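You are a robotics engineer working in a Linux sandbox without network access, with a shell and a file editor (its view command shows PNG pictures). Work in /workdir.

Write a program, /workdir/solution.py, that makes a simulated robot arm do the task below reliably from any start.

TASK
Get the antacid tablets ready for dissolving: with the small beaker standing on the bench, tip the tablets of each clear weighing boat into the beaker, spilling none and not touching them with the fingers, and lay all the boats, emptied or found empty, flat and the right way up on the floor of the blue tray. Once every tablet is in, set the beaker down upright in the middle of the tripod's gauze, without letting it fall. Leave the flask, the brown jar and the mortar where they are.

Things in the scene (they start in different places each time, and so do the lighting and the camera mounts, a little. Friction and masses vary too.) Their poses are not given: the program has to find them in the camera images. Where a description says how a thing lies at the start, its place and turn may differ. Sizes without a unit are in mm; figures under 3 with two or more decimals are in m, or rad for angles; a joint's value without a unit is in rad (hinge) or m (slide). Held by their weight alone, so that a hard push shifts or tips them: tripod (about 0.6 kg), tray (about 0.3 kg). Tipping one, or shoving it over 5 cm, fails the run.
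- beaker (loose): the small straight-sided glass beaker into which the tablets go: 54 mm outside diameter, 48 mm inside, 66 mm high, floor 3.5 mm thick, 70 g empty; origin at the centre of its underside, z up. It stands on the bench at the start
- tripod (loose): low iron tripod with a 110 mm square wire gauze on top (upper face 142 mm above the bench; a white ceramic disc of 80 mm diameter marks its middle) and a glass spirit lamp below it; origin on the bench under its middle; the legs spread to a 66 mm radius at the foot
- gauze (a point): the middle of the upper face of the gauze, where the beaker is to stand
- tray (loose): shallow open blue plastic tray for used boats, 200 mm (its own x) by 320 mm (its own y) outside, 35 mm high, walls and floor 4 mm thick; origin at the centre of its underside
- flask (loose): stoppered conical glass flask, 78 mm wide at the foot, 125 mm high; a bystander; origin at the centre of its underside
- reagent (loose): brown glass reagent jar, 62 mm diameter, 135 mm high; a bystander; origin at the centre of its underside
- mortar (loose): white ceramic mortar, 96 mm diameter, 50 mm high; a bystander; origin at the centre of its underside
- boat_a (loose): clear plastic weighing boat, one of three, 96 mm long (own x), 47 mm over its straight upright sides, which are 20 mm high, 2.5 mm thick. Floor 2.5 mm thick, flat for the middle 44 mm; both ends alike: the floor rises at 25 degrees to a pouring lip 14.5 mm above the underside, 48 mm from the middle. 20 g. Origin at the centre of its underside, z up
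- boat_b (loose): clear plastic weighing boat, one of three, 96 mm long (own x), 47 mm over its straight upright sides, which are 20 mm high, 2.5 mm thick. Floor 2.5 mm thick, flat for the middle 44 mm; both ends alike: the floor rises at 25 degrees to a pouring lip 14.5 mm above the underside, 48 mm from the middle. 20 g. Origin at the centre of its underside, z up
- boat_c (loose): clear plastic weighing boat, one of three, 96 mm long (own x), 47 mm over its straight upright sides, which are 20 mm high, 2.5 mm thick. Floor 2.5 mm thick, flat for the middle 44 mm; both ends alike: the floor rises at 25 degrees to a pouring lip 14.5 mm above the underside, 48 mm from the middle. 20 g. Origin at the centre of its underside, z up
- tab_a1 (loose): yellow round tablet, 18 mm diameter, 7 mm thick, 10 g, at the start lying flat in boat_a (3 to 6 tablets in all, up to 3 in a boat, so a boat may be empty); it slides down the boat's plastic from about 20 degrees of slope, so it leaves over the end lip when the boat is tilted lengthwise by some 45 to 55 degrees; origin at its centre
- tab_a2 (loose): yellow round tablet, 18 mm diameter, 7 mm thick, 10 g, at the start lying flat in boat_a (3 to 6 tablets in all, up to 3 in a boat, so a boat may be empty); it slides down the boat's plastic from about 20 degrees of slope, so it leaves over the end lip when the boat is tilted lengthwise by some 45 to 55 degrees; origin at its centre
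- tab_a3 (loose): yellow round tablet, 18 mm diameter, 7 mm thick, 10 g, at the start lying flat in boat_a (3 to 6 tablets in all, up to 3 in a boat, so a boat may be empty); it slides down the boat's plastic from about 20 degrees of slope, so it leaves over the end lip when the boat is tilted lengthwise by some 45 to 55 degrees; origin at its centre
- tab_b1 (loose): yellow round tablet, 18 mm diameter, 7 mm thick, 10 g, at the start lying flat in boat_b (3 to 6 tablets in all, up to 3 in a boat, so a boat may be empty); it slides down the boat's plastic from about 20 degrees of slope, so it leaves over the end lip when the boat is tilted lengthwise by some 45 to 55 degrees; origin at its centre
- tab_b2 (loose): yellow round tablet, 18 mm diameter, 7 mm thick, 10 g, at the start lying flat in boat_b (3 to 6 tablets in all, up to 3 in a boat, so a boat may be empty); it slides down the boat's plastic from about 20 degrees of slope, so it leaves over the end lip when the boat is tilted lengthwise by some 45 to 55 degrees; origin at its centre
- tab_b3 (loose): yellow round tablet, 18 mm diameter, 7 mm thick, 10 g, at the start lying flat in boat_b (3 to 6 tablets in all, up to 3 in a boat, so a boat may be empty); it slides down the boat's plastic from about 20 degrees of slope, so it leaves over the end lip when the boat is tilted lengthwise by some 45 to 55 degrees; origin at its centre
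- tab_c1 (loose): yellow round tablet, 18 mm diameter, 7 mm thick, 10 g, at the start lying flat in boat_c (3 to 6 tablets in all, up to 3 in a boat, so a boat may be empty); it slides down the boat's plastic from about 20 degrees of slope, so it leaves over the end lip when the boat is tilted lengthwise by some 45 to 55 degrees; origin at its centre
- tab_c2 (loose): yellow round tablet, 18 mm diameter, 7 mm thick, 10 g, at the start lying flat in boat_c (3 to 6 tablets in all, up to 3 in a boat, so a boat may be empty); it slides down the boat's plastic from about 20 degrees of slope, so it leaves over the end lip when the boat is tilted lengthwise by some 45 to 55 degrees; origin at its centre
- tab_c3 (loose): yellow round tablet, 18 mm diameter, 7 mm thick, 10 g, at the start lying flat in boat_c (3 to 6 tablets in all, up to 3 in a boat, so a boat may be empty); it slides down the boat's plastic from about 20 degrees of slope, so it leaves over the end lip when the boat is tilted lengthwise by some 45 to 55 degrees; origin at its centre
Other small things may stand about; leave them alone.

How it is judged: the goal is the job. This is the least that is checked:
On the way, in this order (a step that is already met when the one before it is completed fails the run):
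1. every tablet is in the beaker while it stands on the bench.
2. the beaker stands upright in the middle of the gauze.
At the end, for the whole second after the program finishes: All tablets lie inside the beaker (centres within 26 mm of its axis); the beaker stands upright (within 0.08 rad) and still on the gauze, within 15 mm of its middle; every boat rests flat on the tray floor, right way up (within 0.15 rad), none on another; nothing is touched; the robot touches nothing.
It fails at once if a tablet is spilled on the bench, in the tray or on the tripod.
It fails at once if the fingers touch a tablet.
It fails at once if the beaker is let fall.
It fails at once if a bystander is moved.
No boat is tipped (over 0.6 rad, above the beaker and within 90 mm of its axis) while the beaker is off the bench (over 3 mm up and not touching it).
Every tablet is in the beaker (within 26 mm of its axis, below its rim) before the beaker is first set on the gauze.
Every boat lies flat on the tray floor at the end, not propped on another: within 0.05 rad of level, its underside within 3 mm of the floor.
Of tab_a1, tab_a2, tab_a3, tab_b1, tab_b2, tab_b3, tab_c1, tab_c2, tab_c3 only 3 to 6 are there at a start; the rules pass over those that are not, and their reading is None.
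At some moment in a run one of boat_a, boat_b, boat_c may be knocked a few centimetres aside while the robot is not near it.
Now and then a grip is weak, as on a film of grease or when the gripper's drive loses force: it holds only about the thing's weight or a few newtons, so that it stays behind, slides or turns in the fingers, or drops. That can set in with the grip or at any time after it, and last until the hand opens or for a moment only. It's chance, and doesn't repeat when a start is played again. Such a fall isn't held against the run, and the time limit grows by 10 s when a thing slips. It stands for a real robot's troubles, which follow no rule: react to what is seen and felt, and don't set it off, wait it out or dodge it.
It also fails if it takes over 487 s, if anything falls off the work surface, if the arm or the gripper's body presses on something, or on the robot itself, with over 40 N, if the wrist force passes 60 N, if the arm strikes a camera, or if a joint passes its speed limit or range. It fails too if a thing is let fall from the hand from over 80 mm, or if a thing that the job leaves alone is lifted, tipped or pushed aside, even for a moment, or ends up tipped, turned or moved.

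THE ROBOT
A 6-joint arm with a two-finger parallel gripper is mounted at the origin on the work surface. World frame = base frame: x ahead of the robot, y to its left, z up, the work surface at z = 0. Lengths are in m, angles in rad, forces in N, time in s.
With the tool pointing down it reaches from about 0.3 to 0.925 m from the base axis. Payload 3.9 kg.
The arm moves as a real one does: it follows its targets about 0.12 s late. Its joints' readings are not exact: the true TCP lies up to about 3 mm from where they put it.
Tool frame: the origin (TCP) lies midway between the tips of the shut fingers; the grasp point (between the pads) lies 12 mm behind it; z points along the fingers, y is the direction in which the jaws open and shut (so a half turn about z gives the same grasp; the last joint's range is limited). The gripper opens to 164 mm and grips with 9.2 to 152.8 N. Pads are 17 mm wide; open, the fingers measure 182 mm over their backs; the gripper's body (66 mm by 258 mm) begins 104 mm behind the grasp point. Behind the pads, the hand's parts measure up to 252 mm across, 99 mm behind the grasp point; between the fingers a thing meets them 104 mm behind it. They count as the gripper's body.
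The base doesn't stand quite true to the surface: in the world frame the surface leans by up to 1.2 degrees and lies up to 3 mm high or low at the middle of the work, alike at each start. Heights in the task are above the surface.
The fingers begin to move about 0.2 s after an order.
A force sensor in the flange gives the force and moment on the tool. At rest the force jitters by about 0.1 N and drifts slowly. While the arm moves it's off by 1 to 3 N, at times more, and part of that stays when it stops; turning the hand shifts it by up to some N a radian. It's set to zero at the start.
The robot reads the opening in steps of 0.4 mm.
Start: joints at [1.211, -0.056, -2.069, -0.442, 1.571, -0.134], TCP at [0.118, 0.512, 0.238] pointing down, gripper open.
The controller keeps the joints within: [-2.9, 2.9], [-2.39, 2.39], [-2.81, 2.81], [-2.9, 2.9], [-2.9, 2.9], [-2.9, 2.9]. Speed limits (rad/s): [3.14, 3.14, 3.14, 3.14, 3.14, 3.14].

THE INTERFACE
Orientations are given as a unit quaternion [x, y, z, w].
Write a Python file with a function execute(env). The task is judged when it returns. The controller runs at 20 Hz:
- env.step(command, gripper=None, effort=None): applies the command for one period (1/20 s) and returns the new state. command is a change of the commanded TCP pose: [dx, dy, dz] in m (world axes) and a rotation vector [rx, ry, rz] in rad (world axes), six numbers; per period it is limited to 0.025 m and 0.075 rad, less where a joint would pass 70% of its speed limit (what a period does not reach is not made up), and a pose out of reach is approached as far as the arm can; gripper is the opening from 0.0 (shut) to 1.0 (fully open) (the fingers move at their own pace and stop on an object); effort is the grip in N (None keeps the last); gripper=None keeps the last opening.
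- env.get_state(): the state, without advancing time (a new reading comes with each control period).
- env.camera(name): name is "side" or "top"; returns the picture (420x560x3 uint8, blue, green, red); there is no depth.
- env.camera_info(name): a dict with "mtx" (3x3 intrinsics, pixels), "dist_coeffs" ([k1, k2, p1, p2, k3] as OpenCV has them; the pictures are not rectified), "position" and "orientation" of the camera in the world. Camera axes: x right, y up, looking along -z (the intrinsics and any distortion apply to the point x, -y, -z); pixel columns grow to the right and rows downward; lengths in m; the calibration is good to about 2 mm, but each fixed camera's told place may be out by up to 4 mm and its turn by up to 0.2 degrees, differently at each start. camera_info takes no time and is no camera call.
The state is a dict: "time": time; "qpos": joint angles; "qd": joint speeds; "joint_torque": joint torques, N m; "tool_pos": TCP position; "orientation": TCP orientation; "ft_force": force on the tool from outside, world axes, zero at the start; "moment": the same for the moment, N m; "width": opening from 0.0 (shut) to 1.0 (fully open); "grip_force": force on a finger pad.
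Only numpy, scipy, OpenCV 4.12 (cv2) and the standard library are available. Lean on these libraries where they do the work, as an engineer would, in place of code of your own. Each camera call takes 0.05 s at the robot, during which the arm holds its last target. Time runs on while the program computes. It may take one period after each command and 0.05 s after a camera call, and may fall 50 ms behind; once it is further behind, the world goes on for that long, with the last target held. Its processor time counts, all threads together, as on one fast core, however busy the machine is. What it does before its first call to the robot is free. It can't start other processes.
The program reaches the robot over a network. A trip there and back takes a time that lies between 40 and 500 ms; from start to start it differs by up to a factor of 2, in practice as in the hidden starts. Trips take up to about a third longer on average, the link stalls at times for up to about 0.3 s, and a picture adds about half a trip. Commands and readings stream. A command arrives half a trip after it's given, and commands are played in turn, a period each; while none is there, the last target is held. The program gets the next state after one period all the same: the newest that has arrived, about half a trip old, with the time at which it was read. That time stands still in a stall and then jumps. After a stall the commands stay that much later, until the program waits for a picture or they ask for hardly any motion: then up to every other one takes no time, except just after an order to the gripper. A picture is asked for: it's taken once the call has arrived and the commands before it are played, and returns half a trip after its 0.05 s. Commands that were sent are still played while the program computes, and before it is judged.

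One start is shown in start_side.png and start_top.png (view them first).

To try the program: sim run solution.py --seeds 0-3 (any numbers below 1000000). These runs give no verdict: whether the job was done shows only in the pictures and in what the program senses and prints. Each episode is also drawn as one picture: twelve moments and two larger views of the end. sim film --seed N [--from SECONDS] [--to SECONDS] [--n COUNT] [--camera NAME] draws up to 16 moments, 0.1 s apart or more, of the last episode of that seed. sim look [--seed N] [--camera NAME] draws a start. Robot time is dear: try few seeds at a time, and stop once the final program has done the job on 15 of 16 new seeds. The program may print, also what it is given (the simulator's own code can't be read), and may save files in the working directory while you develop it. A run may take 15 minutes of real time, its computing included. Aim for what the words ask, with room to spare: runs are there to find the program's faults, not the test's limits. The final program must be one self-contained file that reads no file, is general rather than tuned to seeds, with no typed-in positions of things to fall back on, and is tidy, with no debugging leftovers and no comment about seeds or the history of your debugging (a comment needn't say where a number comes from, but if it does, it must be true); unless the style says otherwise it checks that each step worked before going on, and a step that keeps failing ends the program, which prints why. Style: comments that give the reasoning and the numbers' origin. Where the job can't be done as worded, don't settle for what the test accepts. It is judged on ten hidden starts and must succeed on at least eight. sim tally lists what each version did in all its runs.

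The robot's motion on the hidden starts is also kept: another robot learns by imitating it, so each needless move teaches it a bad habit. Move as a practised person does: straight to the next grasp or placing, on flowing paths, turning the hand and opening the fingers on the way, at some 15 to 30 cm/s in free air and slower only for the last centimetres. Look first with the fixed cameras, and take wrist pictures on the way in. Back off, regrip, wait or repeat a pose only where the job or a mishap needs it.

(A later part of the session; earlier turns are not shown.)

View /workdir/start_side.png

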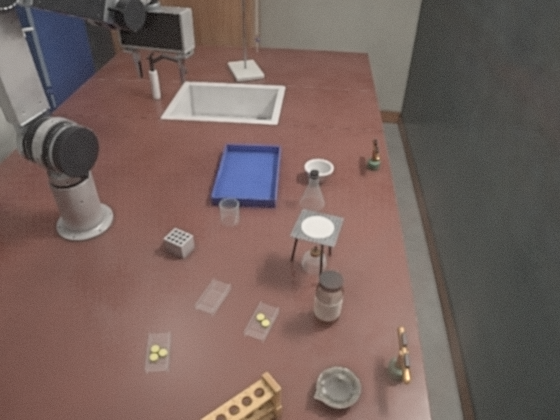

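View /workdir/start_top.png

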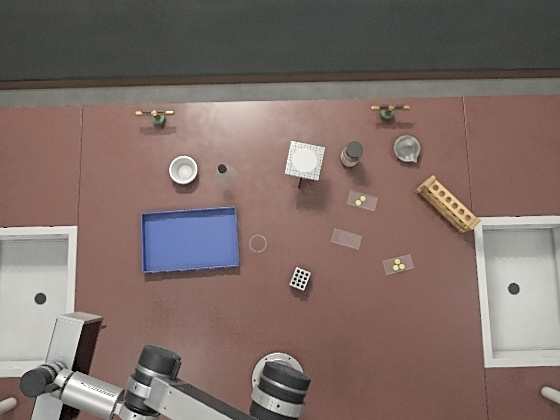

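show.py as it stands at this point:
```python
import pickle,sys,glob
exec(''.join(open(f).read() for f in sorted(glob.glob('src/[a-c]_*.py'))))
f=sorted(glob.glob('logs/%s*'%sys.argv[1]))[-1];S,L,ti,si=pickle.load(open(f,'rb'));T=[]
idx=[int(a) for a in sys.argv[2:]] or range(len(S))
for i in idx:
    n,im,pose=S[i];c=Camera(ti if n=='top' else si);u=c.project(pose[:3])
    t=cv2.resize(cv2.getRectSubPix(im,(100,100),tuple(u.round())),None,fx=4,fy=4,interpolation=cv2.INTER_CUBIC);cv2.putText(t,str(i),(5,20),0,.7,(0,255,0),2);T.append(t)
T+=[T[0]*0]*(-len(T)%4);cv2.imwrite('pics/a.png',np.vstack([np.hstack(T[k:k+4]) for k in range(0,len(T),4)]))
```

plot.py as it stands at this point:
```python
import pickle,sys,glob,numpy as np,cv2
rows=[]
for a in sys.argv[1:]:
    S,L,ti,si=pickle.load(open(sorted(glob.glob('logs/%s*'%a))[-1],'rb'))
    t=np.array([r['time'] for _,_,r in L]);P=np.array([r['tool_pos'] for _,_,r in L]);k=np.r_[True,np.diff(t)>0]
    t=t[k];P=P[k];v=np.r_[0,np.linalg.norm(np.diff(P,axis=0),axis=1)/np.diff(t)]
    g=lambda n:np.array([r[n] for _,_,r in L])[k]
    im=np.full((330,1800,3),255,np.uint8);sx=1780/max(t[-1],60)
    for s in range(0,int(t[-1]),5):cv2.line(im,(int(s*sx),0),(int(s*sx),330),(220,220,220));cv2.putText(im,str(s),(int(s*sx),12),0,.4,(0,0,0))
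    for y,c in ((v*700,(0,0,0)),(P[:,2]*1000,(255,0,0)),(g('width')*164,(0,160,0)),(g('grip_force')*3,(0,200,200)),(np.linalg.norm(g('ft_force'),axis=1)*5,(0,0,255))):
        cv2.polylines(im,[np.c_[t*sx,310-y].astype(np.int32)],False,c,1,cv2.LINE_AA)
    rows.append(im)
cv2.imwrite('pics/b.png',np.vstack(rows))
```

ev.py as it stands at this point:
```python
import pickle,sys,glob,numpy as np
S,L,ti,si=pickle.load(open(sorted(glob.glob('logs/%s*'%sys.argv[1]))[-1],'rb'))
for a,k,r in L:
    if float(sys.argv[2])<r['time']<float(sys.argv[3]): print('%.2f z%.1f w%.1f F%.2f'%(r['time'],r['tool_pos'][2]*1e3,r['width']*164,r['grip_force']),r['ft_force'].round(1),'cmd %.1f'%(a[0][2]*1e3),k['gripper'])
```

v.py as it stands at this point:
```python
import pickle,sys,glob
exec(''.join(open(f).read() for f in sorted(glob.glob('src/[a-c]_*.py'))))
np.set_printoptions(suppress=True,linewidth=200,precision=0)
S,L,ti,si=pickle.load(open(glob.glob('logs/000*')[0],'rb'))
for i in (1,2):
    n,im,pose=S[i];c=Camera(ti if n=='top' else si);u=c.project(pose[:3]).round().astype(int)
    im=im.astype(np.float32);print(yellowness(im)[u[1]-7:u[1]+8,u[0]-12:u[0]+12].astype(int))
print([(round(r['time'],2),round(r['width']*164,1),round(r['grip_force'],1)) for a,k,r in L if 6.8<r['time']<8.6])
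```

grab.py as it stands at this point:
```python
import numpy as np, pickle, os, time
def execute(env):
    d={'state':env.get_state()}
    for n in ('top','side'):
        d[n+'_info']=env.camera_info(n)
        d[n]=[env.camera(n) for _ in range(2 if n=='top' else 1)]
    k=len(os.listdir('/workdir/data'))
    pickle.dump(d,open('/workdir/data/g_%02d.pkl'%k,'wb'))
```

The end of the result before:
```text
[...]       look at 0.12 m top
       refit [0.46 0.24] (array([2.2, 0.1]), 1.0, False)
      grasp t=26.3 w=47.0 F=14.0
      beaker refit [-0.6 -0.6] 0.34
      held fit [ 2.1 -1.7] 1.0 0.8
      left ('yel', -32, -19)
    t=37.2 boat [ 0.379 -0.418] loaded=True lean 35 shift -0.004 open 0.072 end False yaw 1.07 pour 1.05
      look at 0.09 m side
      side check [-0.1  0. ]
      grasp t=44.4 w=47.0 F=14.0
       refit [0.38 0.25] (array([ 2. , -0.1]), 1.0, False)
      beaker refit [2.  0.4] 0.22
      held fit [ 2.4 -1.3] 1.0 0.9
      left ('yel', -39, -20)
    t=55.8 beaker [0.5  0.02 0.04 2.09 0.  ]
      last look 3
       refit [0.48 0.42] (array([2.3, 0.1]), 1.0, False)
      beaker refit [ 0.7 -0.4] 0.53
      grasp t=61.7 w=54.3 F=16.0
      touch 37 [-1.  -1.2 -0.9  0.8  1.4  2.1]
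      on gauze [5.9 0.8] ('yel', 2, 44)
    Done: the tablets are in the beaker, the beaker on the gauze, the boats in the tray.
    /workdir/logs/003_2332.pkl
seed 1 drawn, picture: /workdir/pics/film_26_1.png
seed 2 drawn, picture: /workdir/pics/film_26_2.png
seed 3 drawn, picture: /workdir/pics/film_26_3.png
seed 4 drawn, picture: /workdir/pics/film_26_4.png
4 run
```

```bash
cd /workdir; python3 show.py 002 0 1 2 3; cp pics/a.png pics/c.png; python3 show.py 004;  cp pics/a.png pics/d.png; python3 show.py 005; python3 plot.py 003 004 005; python3 ev.py 004 42.5 48.5 | awk 'NR%2' | cut -c1-32 | paste - - - -
```

View /workdir/pics/c.png

View /workdir/pics/d.png

View /workdir/pics/a.png

```text
42.52 z4.1 w62.7 F0.00 [0.3 0.3 	42.62 z4.0 w47.3 F0.06 [-0.1  0.	42.71 z4.0 w47.0 F14.00 [0.1 0.2	42.83 z4.0 w47.0 F7.94 [0.4 0.6 
42.91 z4.0 w47.0 F1.37 [0.  0.4 	43.02 z4.0 w47.0 F1.28 [-0.   0.	43.12 z4.0 w47.0 F1.27 [0.  0.4 	43.22 z4.0 w47.0 F1.28 [0.2 0.3 
43.32 z4.0 w47.0 F1.28 [0.1 0.  	43.42 z4.0 w47.0 F1.27 [0.1 0.5 	43.52 z4.2 w47.0 F1.28 [0.1 0.5 	43.61 z4.3 w47.0 F1.28 [0.1 0.4 
43.72 z4.4 w47.0 F1.28 [0.1 0.4 	43.83 z4.4 w47.0 F1.28 [0.  0.5 	43.92 z4.4 w47.0 F1.28 [-0.1  0.	44.02 z4.3 w47.0 F1.28 [0.3 0.1 
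44.12 z4.1 w47.0 F1.28 [0.2 0.1 	44.23 z4.1 w47.0 F1.27 [0.2 0.2 	44.33 z4.0 w51.2 F0.00 [0.1 0.6 	44.42 z3.9 w64.3 F0.00 [0.1 0.6 
44.52 z3.9 w71.2 F0.00 [0.2 0.1 	44.62 z3.9 w72.0 F0.00 [-0.1  0.	44.73 z3.9 w72.0 F0.00 [-0.1  0.	44.82 z3.9 w72.0 F0.00 [-0.1  0.
44.92 z3.9 w72.0 F0.00 [-0.   0.	45.02 z3.9 w72.0 F0.00 [0.2 0.5 	45.12 z3.9 w61.6 F0.00 [0.  0.4 	45.22 z3.9 w48.5 F0.00 [0.  0.5 
45.33 z3.9 w47.0 F14.00 [-0.   0	45.42 z3.9 w47.0 F10.54 [0.1 0.3	45.52 z3.9 w47.0 F0.62 [0.1 0.3 	45.62 z3.9 w47.0 F0.57 [0.2 0.3 
45.73 z3.9 w47.0 F0.57 [-0.   0.	45.82 z3.9 w47.0 F0.57 [0.2 0.5 	45.92 z3.9 w47.0 F0.57 [0.1 0.5 	46.02 z3.9 w47.0 F0.57 [-0.   0.
46.12 z3.9 w47.0 F0.57 [-0.1  0.	46.23 z3.9 w47.0 F0.57 [0.1 0.8 	46.32 z3.9 w47.0 F0.57 [0.1 0.4 	46.42 z3.9 w47.0 F0.57 [-0.1  0.
46.52 z3.9 w47.0 F0.57 [0.2 0.6 	46.62 z3.9 w47.0 F0.57 [-0.1  0.	46.72 z3.9 w47.0 F0.57 [0.1 0.3 	46.83 z3.9 w47.0 F0.57 [0.  0.4 
46.92 z3.9 w50.0 F0.00 [0.1 0.5 	47.02 z3.9 w63.1 F0.00 [0.1 0.3 	47.12 z3.9 w71.2 F0.00 [-0.1  0.	47.23 z3.9 w72.0 F0.00 [-0.   0.
47.33 z3.9 w72.0 F0.00 [0.3 0.3 	47.42 z3.9 w72.0 F0.00 [0.2 0.4 	47.52 z3.9 w72.0 F0.00 [-0.2  0.	47.62 z3.9 w72.0 F0.00 [0.2 0.7 
47.71 z3.9 w63.9 F0.00 [0.3 0.5 	47.83 z3.9 w47.3 F0.00 [0.  0.2 	47.92 z3.9 w47.0 F14.00 [0.1 0.5	48.02 z3.9 w47.0 F14.00 [0.2 0.3
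48.12 z3.9 w47.0 F14.00 [0.2 0.5	48.22 z3.9 w47.0 F14.00 [0.1 0.4	48.32 z3.9 w47.0 F14.00 [0.1 0.5	48.42 z3.9 w47.0 F14.00 [0.4 0.6
```

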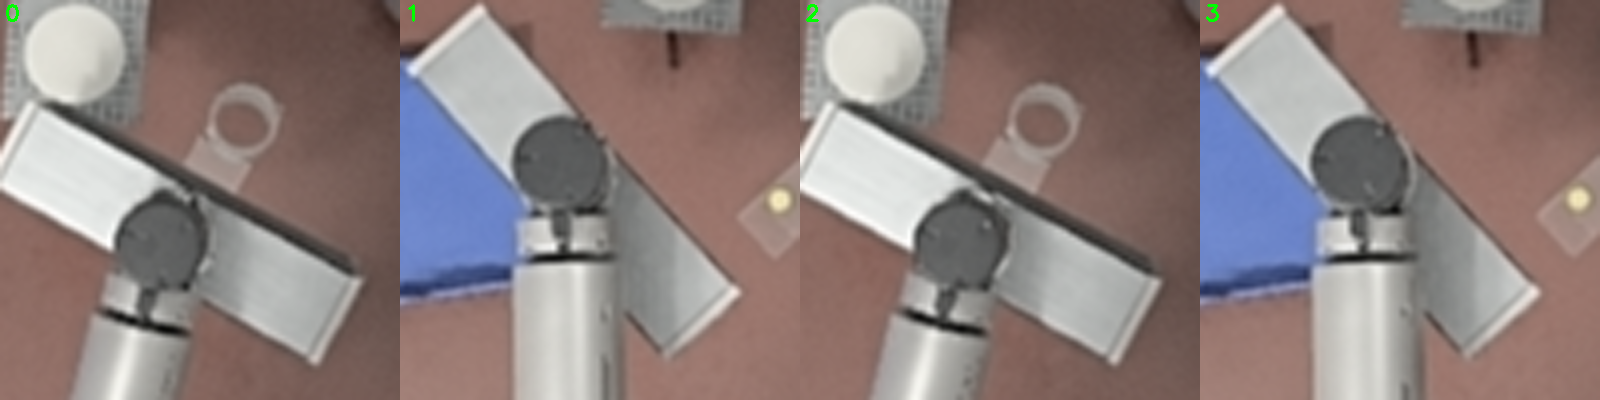

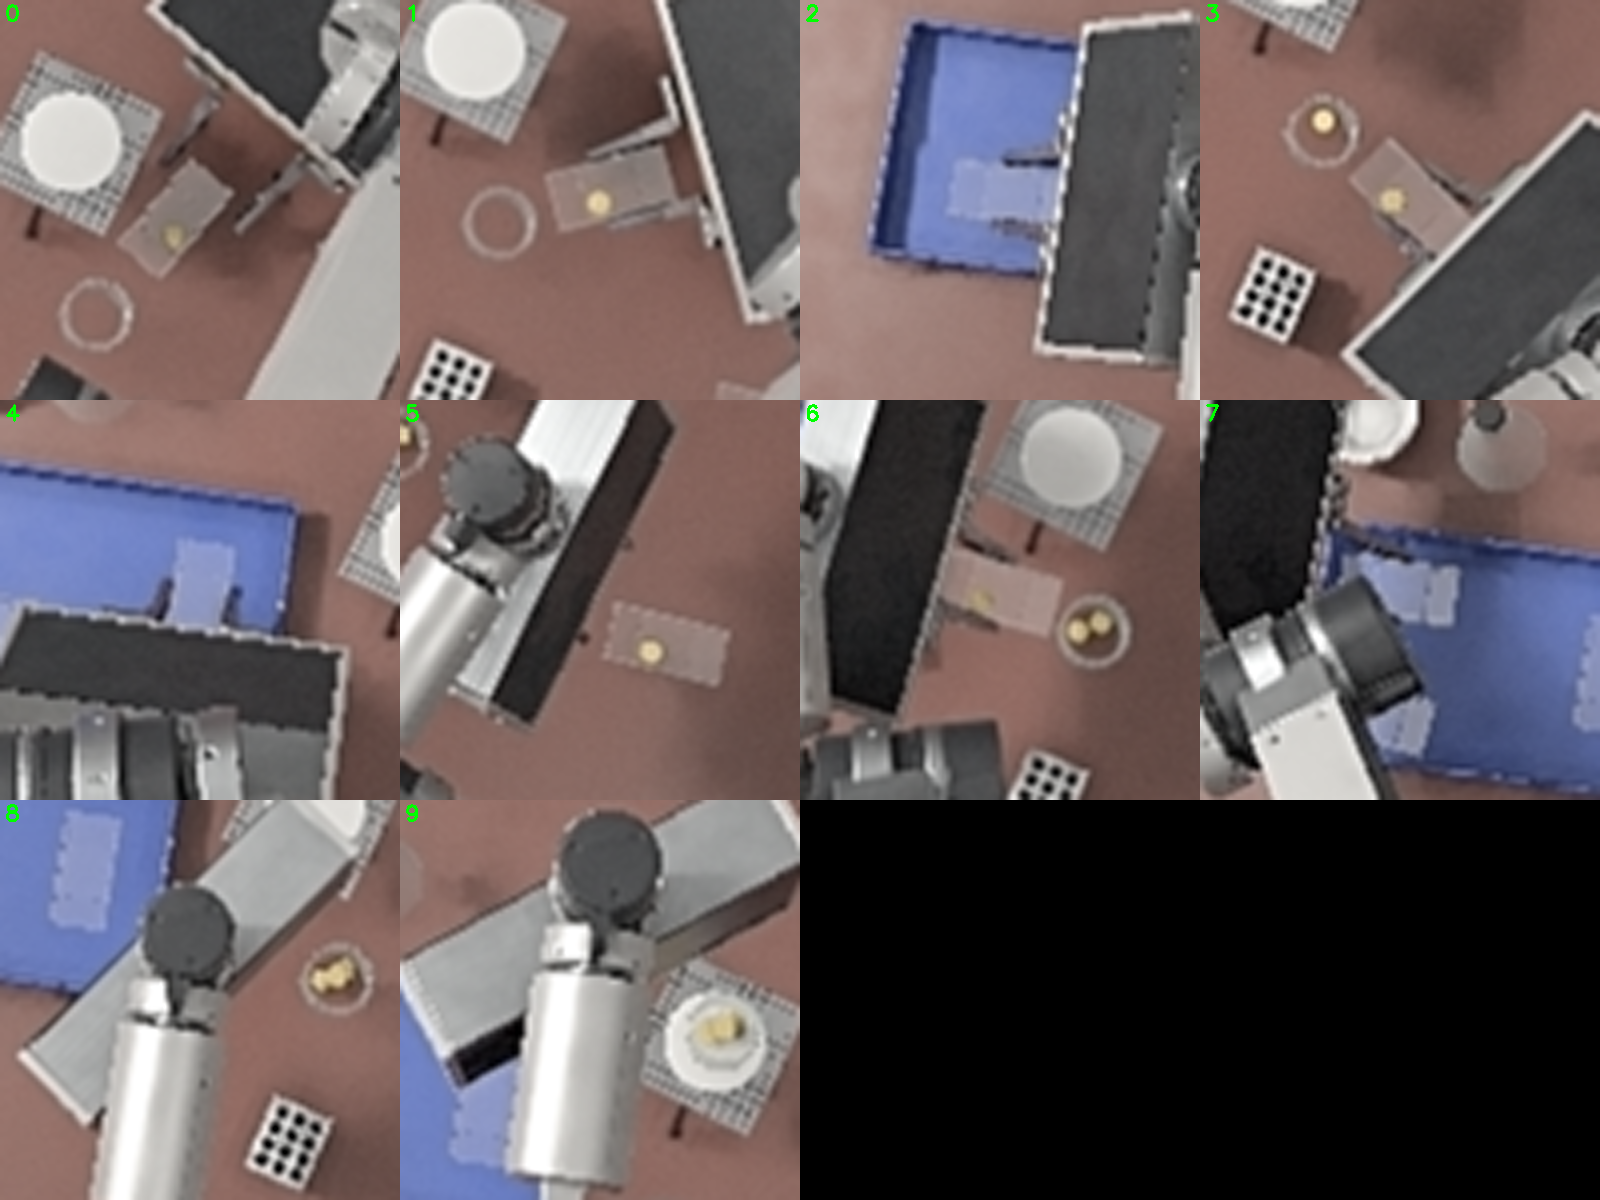

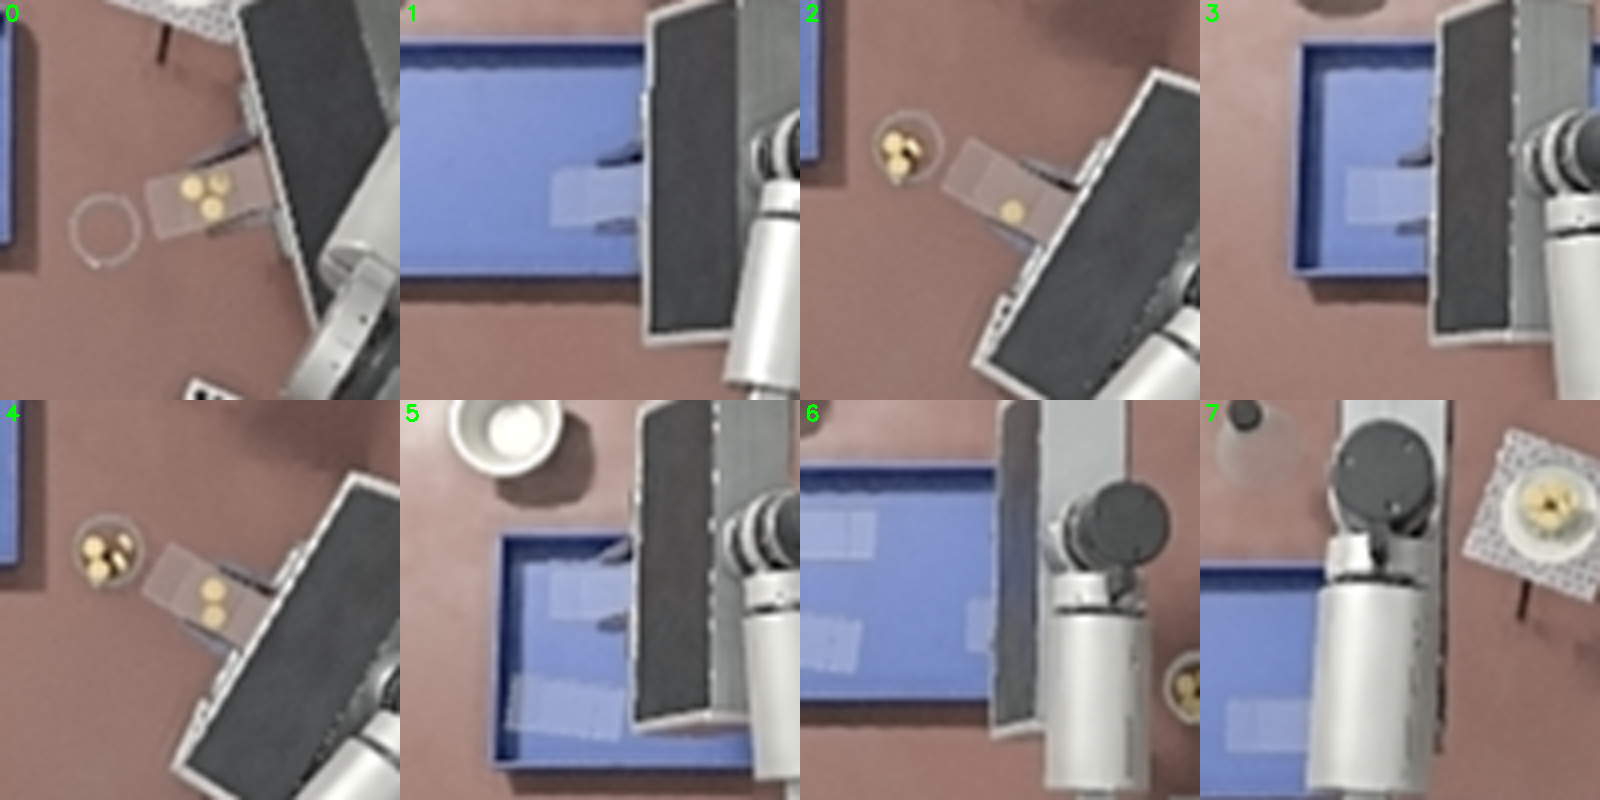

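```bash
cd /workdir; cat > v.py <<'E'
import pickle,sys,glob
exec(''.join(open(f).read() for f in sorted(glob.glob('src/[a-d]_*.py'))))
np.set_printoptions(suppress=True,linewidth=200,precision=1)
def track(camera,image,xy,chroma,gap):
    normals=circle(36);far=normals@(xy-camera.position[:2])>0
    z=np.where(far,BEAKER_HEIGHT,0.03)
    pale=paleness(image,chroma)
    def sc(p):
        c=edge_contrast(camera,pale,at_height(p+(BEAKER_RADIUS+gap)*normals,z),normals)
        return np.nan_to_num(np.tanh(c/12)).mean()
    return maximise(sc,xy,[.001,.001])
T=[]
for a,k in (('001',0),('004',2),('005',3),('003',4)):
    S,L,ti,si=pickle.load(open(glob.glob('logs/%s*'%a)[0],'rb'));d=pickle.load(open('data/g_%02d.pkl'%k,'rb'))
    c=Camera(ti);im0=d['top'][0].astype(np.float32);align_on_base(c,im0);b=find_beaker(c,im0);print(a)
    for n,im,pose in [('top',im0,np.array([.1,.5,.25,1.3,0]))]+S[:-1]:
        if n!='top' or not in_view(c,pose[None],np.vstack([at_height(b+.03*circle(8),z) for z in (0,.066)]))[0]:continue
        im=im.astype(np.float32)
        print('  ',(fit_beaker(c,im,b)[0]-b)*1e3,*[(str((r[0]-b)*1e3),round(float(r[1]),2)) for ch,g in ((0,0),(1,0),(3.5,0),(1,.001)) for r in [track(c,im,b,ch,g)]])
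    if a in('004','005'):
        for i in (-4,-3,-2,-1): T.append(cv2.resize(S[i][1][130:280,130:330],None,fx=2.2,fy=2.2,interpolation=cv2.INTER_CUBIC))
cv2.imwrite('pics/a.png',np.vstack([np.hstack(T[:4]),np.hstack(T[4:])]))
E
python3 v.py
```

View /workdir/pics/a.png

```text
001
   [ 0.2 -0.2] ('[-0.7 -0.4]', 0.74) ('[-0.8 -0.5]', 0.79) ('[-1.2 -1.1]', 0.87) ('[-0.9 -0.9]', 0.92)
   [-1.4  0.4] ('[-1.2 -1.1]', 0.93) ('[-1.4 -1.2]', 0.94) ('[-1.6 -1.5]', 0.97) ('[-1.4 -1.2]', 0.99)
   [-0.2 -1.8] ('[-2.  -1.8]', 0.79) ('[-1.9 -1.9]', 0.86) ('[-2.1 -2. ]', 0.96) ('[-2. -2.]', 0.97)
   [-0.3 -0.9] ('[-1.3 -1.5]', 0.55) ('[-1.5 -1.6]', 0.7) ('[-1.8 -1.8]', 0.91) ('[-1.5 -1.7]', 0.91)
   [-0.4 -0.8] ('[-1.1 -1.4]', 0.5) ('[-1.4 -1.6]', 0.65) ('[-1.7 -1.8]', 0.89) ('[-1.5 -1.6]', 0.88)
   [-0.2 -0.8] ('[-1.2 -1.4]', 0.49) ('[-1.4 -1.6]', 0.65) ('[-1.7 -1.8]', 0.9) ('[-1.4 -1.5]', 0.89)
   [-0.3 -0.8] ('[-1.1 -1.3]', 0.51) ('[-1.4 -1.5]', 0.66) ('[-1.6 -1.7]', 0.9) ('[-1.4 -1.5]', 0.89)
   [-1.4  0.4] ('[-2.1 -2.1]', 0.86) ('[-2.1 -2.1]', 0.91) ('[-2.2 -2.1]', 0.97) ('[-1.9 -2.4]', 0.99)
   [-2.4 -1.6] ('[-5.6  2.8]', 0.55) ('[-7.2  2.2]', 0.64) ('[-7.1  2.3]', 0.76) ('[-2.3 -3.1]', 0.95)
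   [-1.6 -2.6] ('[-7.   2.9]', 0.34) ('[-7.6  2.6]', 0.44) ('[-2.2 -2.4]', 0.93) ('[-2.  -2.2]', 0.94)
   [-1.6 -2.3] ('[-2.1 -2.1]', 0.64) ('[-2.2 -2.2]', 0.76) ('[-2.5 -2.5]', 0.93) ('[-2.1 -2.4]', 0.94)
   [-1.9 -1.6] ('[-6.7  3.2]', 0.34) ('[-6.8  3.1]', 0.46) ('[-2.3 -2.4]', 0.93) ('[-2.1 -2.4]', 0.92)
004
   [-0.4  0.4] ('[-1.   0.9]', 0.82) ('[-1.1  1. ]', 0.87) ('[-1.6  1.2]', 0.94) ('[-1.1  0.9]', 0.95)
   [-0.4  0.5] ('[-1.1  1.1]', 0.86) ('[-1.2  1.1]', 0.9) ('[-1.7  1.4]', 0.96) ('[-1.2  1. ]', 0.97)
   [-3.9  1.9] ('[-2.3  2. ]', 0.9) ('[-2.6  2.2]', 0.93) ('[-2.7  2.1]', 0.96) ('[-2.7  2.1]', 1.0)
   [-2.6  2.4] ('[-1.6  1.8]', 0.76) ('[-1.7  2. ]', 0.83) ('[-2.2  2. ]', 0.92) ('[-2.2  2.2]', 0.95)
   [-1.6  3.8] ('[-1.1  2.8]', 0.88) ('[-1.3  2.8]', 0.93) ('[-1.6  2.7]', 0.98) ('[-1.2  2.8]', 0.99)
   [-1.7  1.6] ('[-1.7  2.9]', 0.86) ('[-1.8  3. ]', 0.91) ('[-2.2  3.2]', 0.96) ('[-1.6  2.9]', 0.98)
   [-1.9  3.6] ('[-1.2  2.7]', 0.81) ('[-1.5  2.8]', 0.88) ('[-1.8  3. ]', 0.96) ('[-1.7  2.9]', 0.97)
   [-1.7  3.9] ('[-1.3  2.7]', 0.79) ('[-1.4  2.8]', 0.87) ('[-2.   2.9]', 0.97) ('[-1.4  2.9]', 0.97)
005
   [ 0.3 -0.4] ('[-0.4 -0.3]', 0.47) ('[-0.7 -0.2]', 0.58) ('[-1.1 -0.4]', 0.77) ('[-0.5 -0.3]', 0.85)
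   [-0.4  0.2] ('[-0.7 -0.3]', 0.53) ('[-0.8 -0.3]', 0.62) ('[-1.2 -0.6]', 0.79) ('[-0.8 -0.5]', 0.87)
   [0.7 2.8] ('[ 0.8 -1.6]', 0.51) ('[-0.6  2.6]', 0.52) ('[-1.6  3.4]', 0.79) ('[-1.4  3.6]', 0.8)
   [-1.7  3.7] ('[-1.7  3.4]', 0.77) ('[-1.8  3.4]', 0.84) ('[-2.1  3.4]', 0.94) ('[-1.8  3.2]', 0.98)
   [1.3 1.9] ('[-0.4 -2.3]', 0.5) ('[-0.4 -2.9]', 0.59) ('[-1.4  3.4]', 0.79) ('[-1.2  3.5]', 0.81)
   [-0.7  3.5] ('[-1.8  4.6]', 0.89) ('[-2.   4.6]', 0.93) ('[-2.   4.7]', 0.97) ('[-1.7  4.8]', 0.99)
003
   [-0.6 -0.4] ('[-1.2 -1.3]', 0.93) ('[-1.3 -1.4]', 0.95) ('[-1.7 -1.4]', 0.98) ('[-1. -1.]', 0.99)
   [-0.5 -0.6] ('[-1.3 -1.2]', 0.98) ('[-1.7 -1.3]', 0.98) ('[-2.  -1.5]', 0.99) ('[-1.2 -0.9]', 1.0)
   [-0.8 -0.5] ('[-1.1 -1.1]', 0.93) ('[-1.3 -1.2]', 0.96) ('[-1.9 -1.3]', 0.98) ('[-1.2 -0.9]', 0.99)
   [-0.6 -0.6] ('[-1.1 -1.3]', 0.92) ('[-1.5 -1.3]', 0.94) ('[-2.1 -1.1]', 0.97) ('[-1. -1.]', 0.99)
   [-0.4 -0.7] ('[-0.4 -1.7]', 0.8) ('[-0.5 -1.7]', 0.89) ('[-0.9 -1.8]', 0.98) ('[-0.9 -1.7]', 0.97)
   [2.  0.4] ('[-0.7 -1.7]', 0.96) ('[-0.8 -1.7]', 0.98) ('[-1.3 -1.9]', 0.99) ('[-0.7 -1.6]', 1.0)
   [ 0.7 -0.4] ('[-0.5 -1.8]', 0.83) ('[-0.6 -1.7]', 0.91) ('[-1.2 -1.7]', 0.98) ('[-0.8 -1.8]', 0.97)
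   [ 0.6 -1.4] ('[-0.6 -1.7]', 0.82) ('[-0.8 -1.8]', 0.88) ('[-1.4 -1.5]', 0.95) ('[-1.1 -1.6]', 0.96)
```

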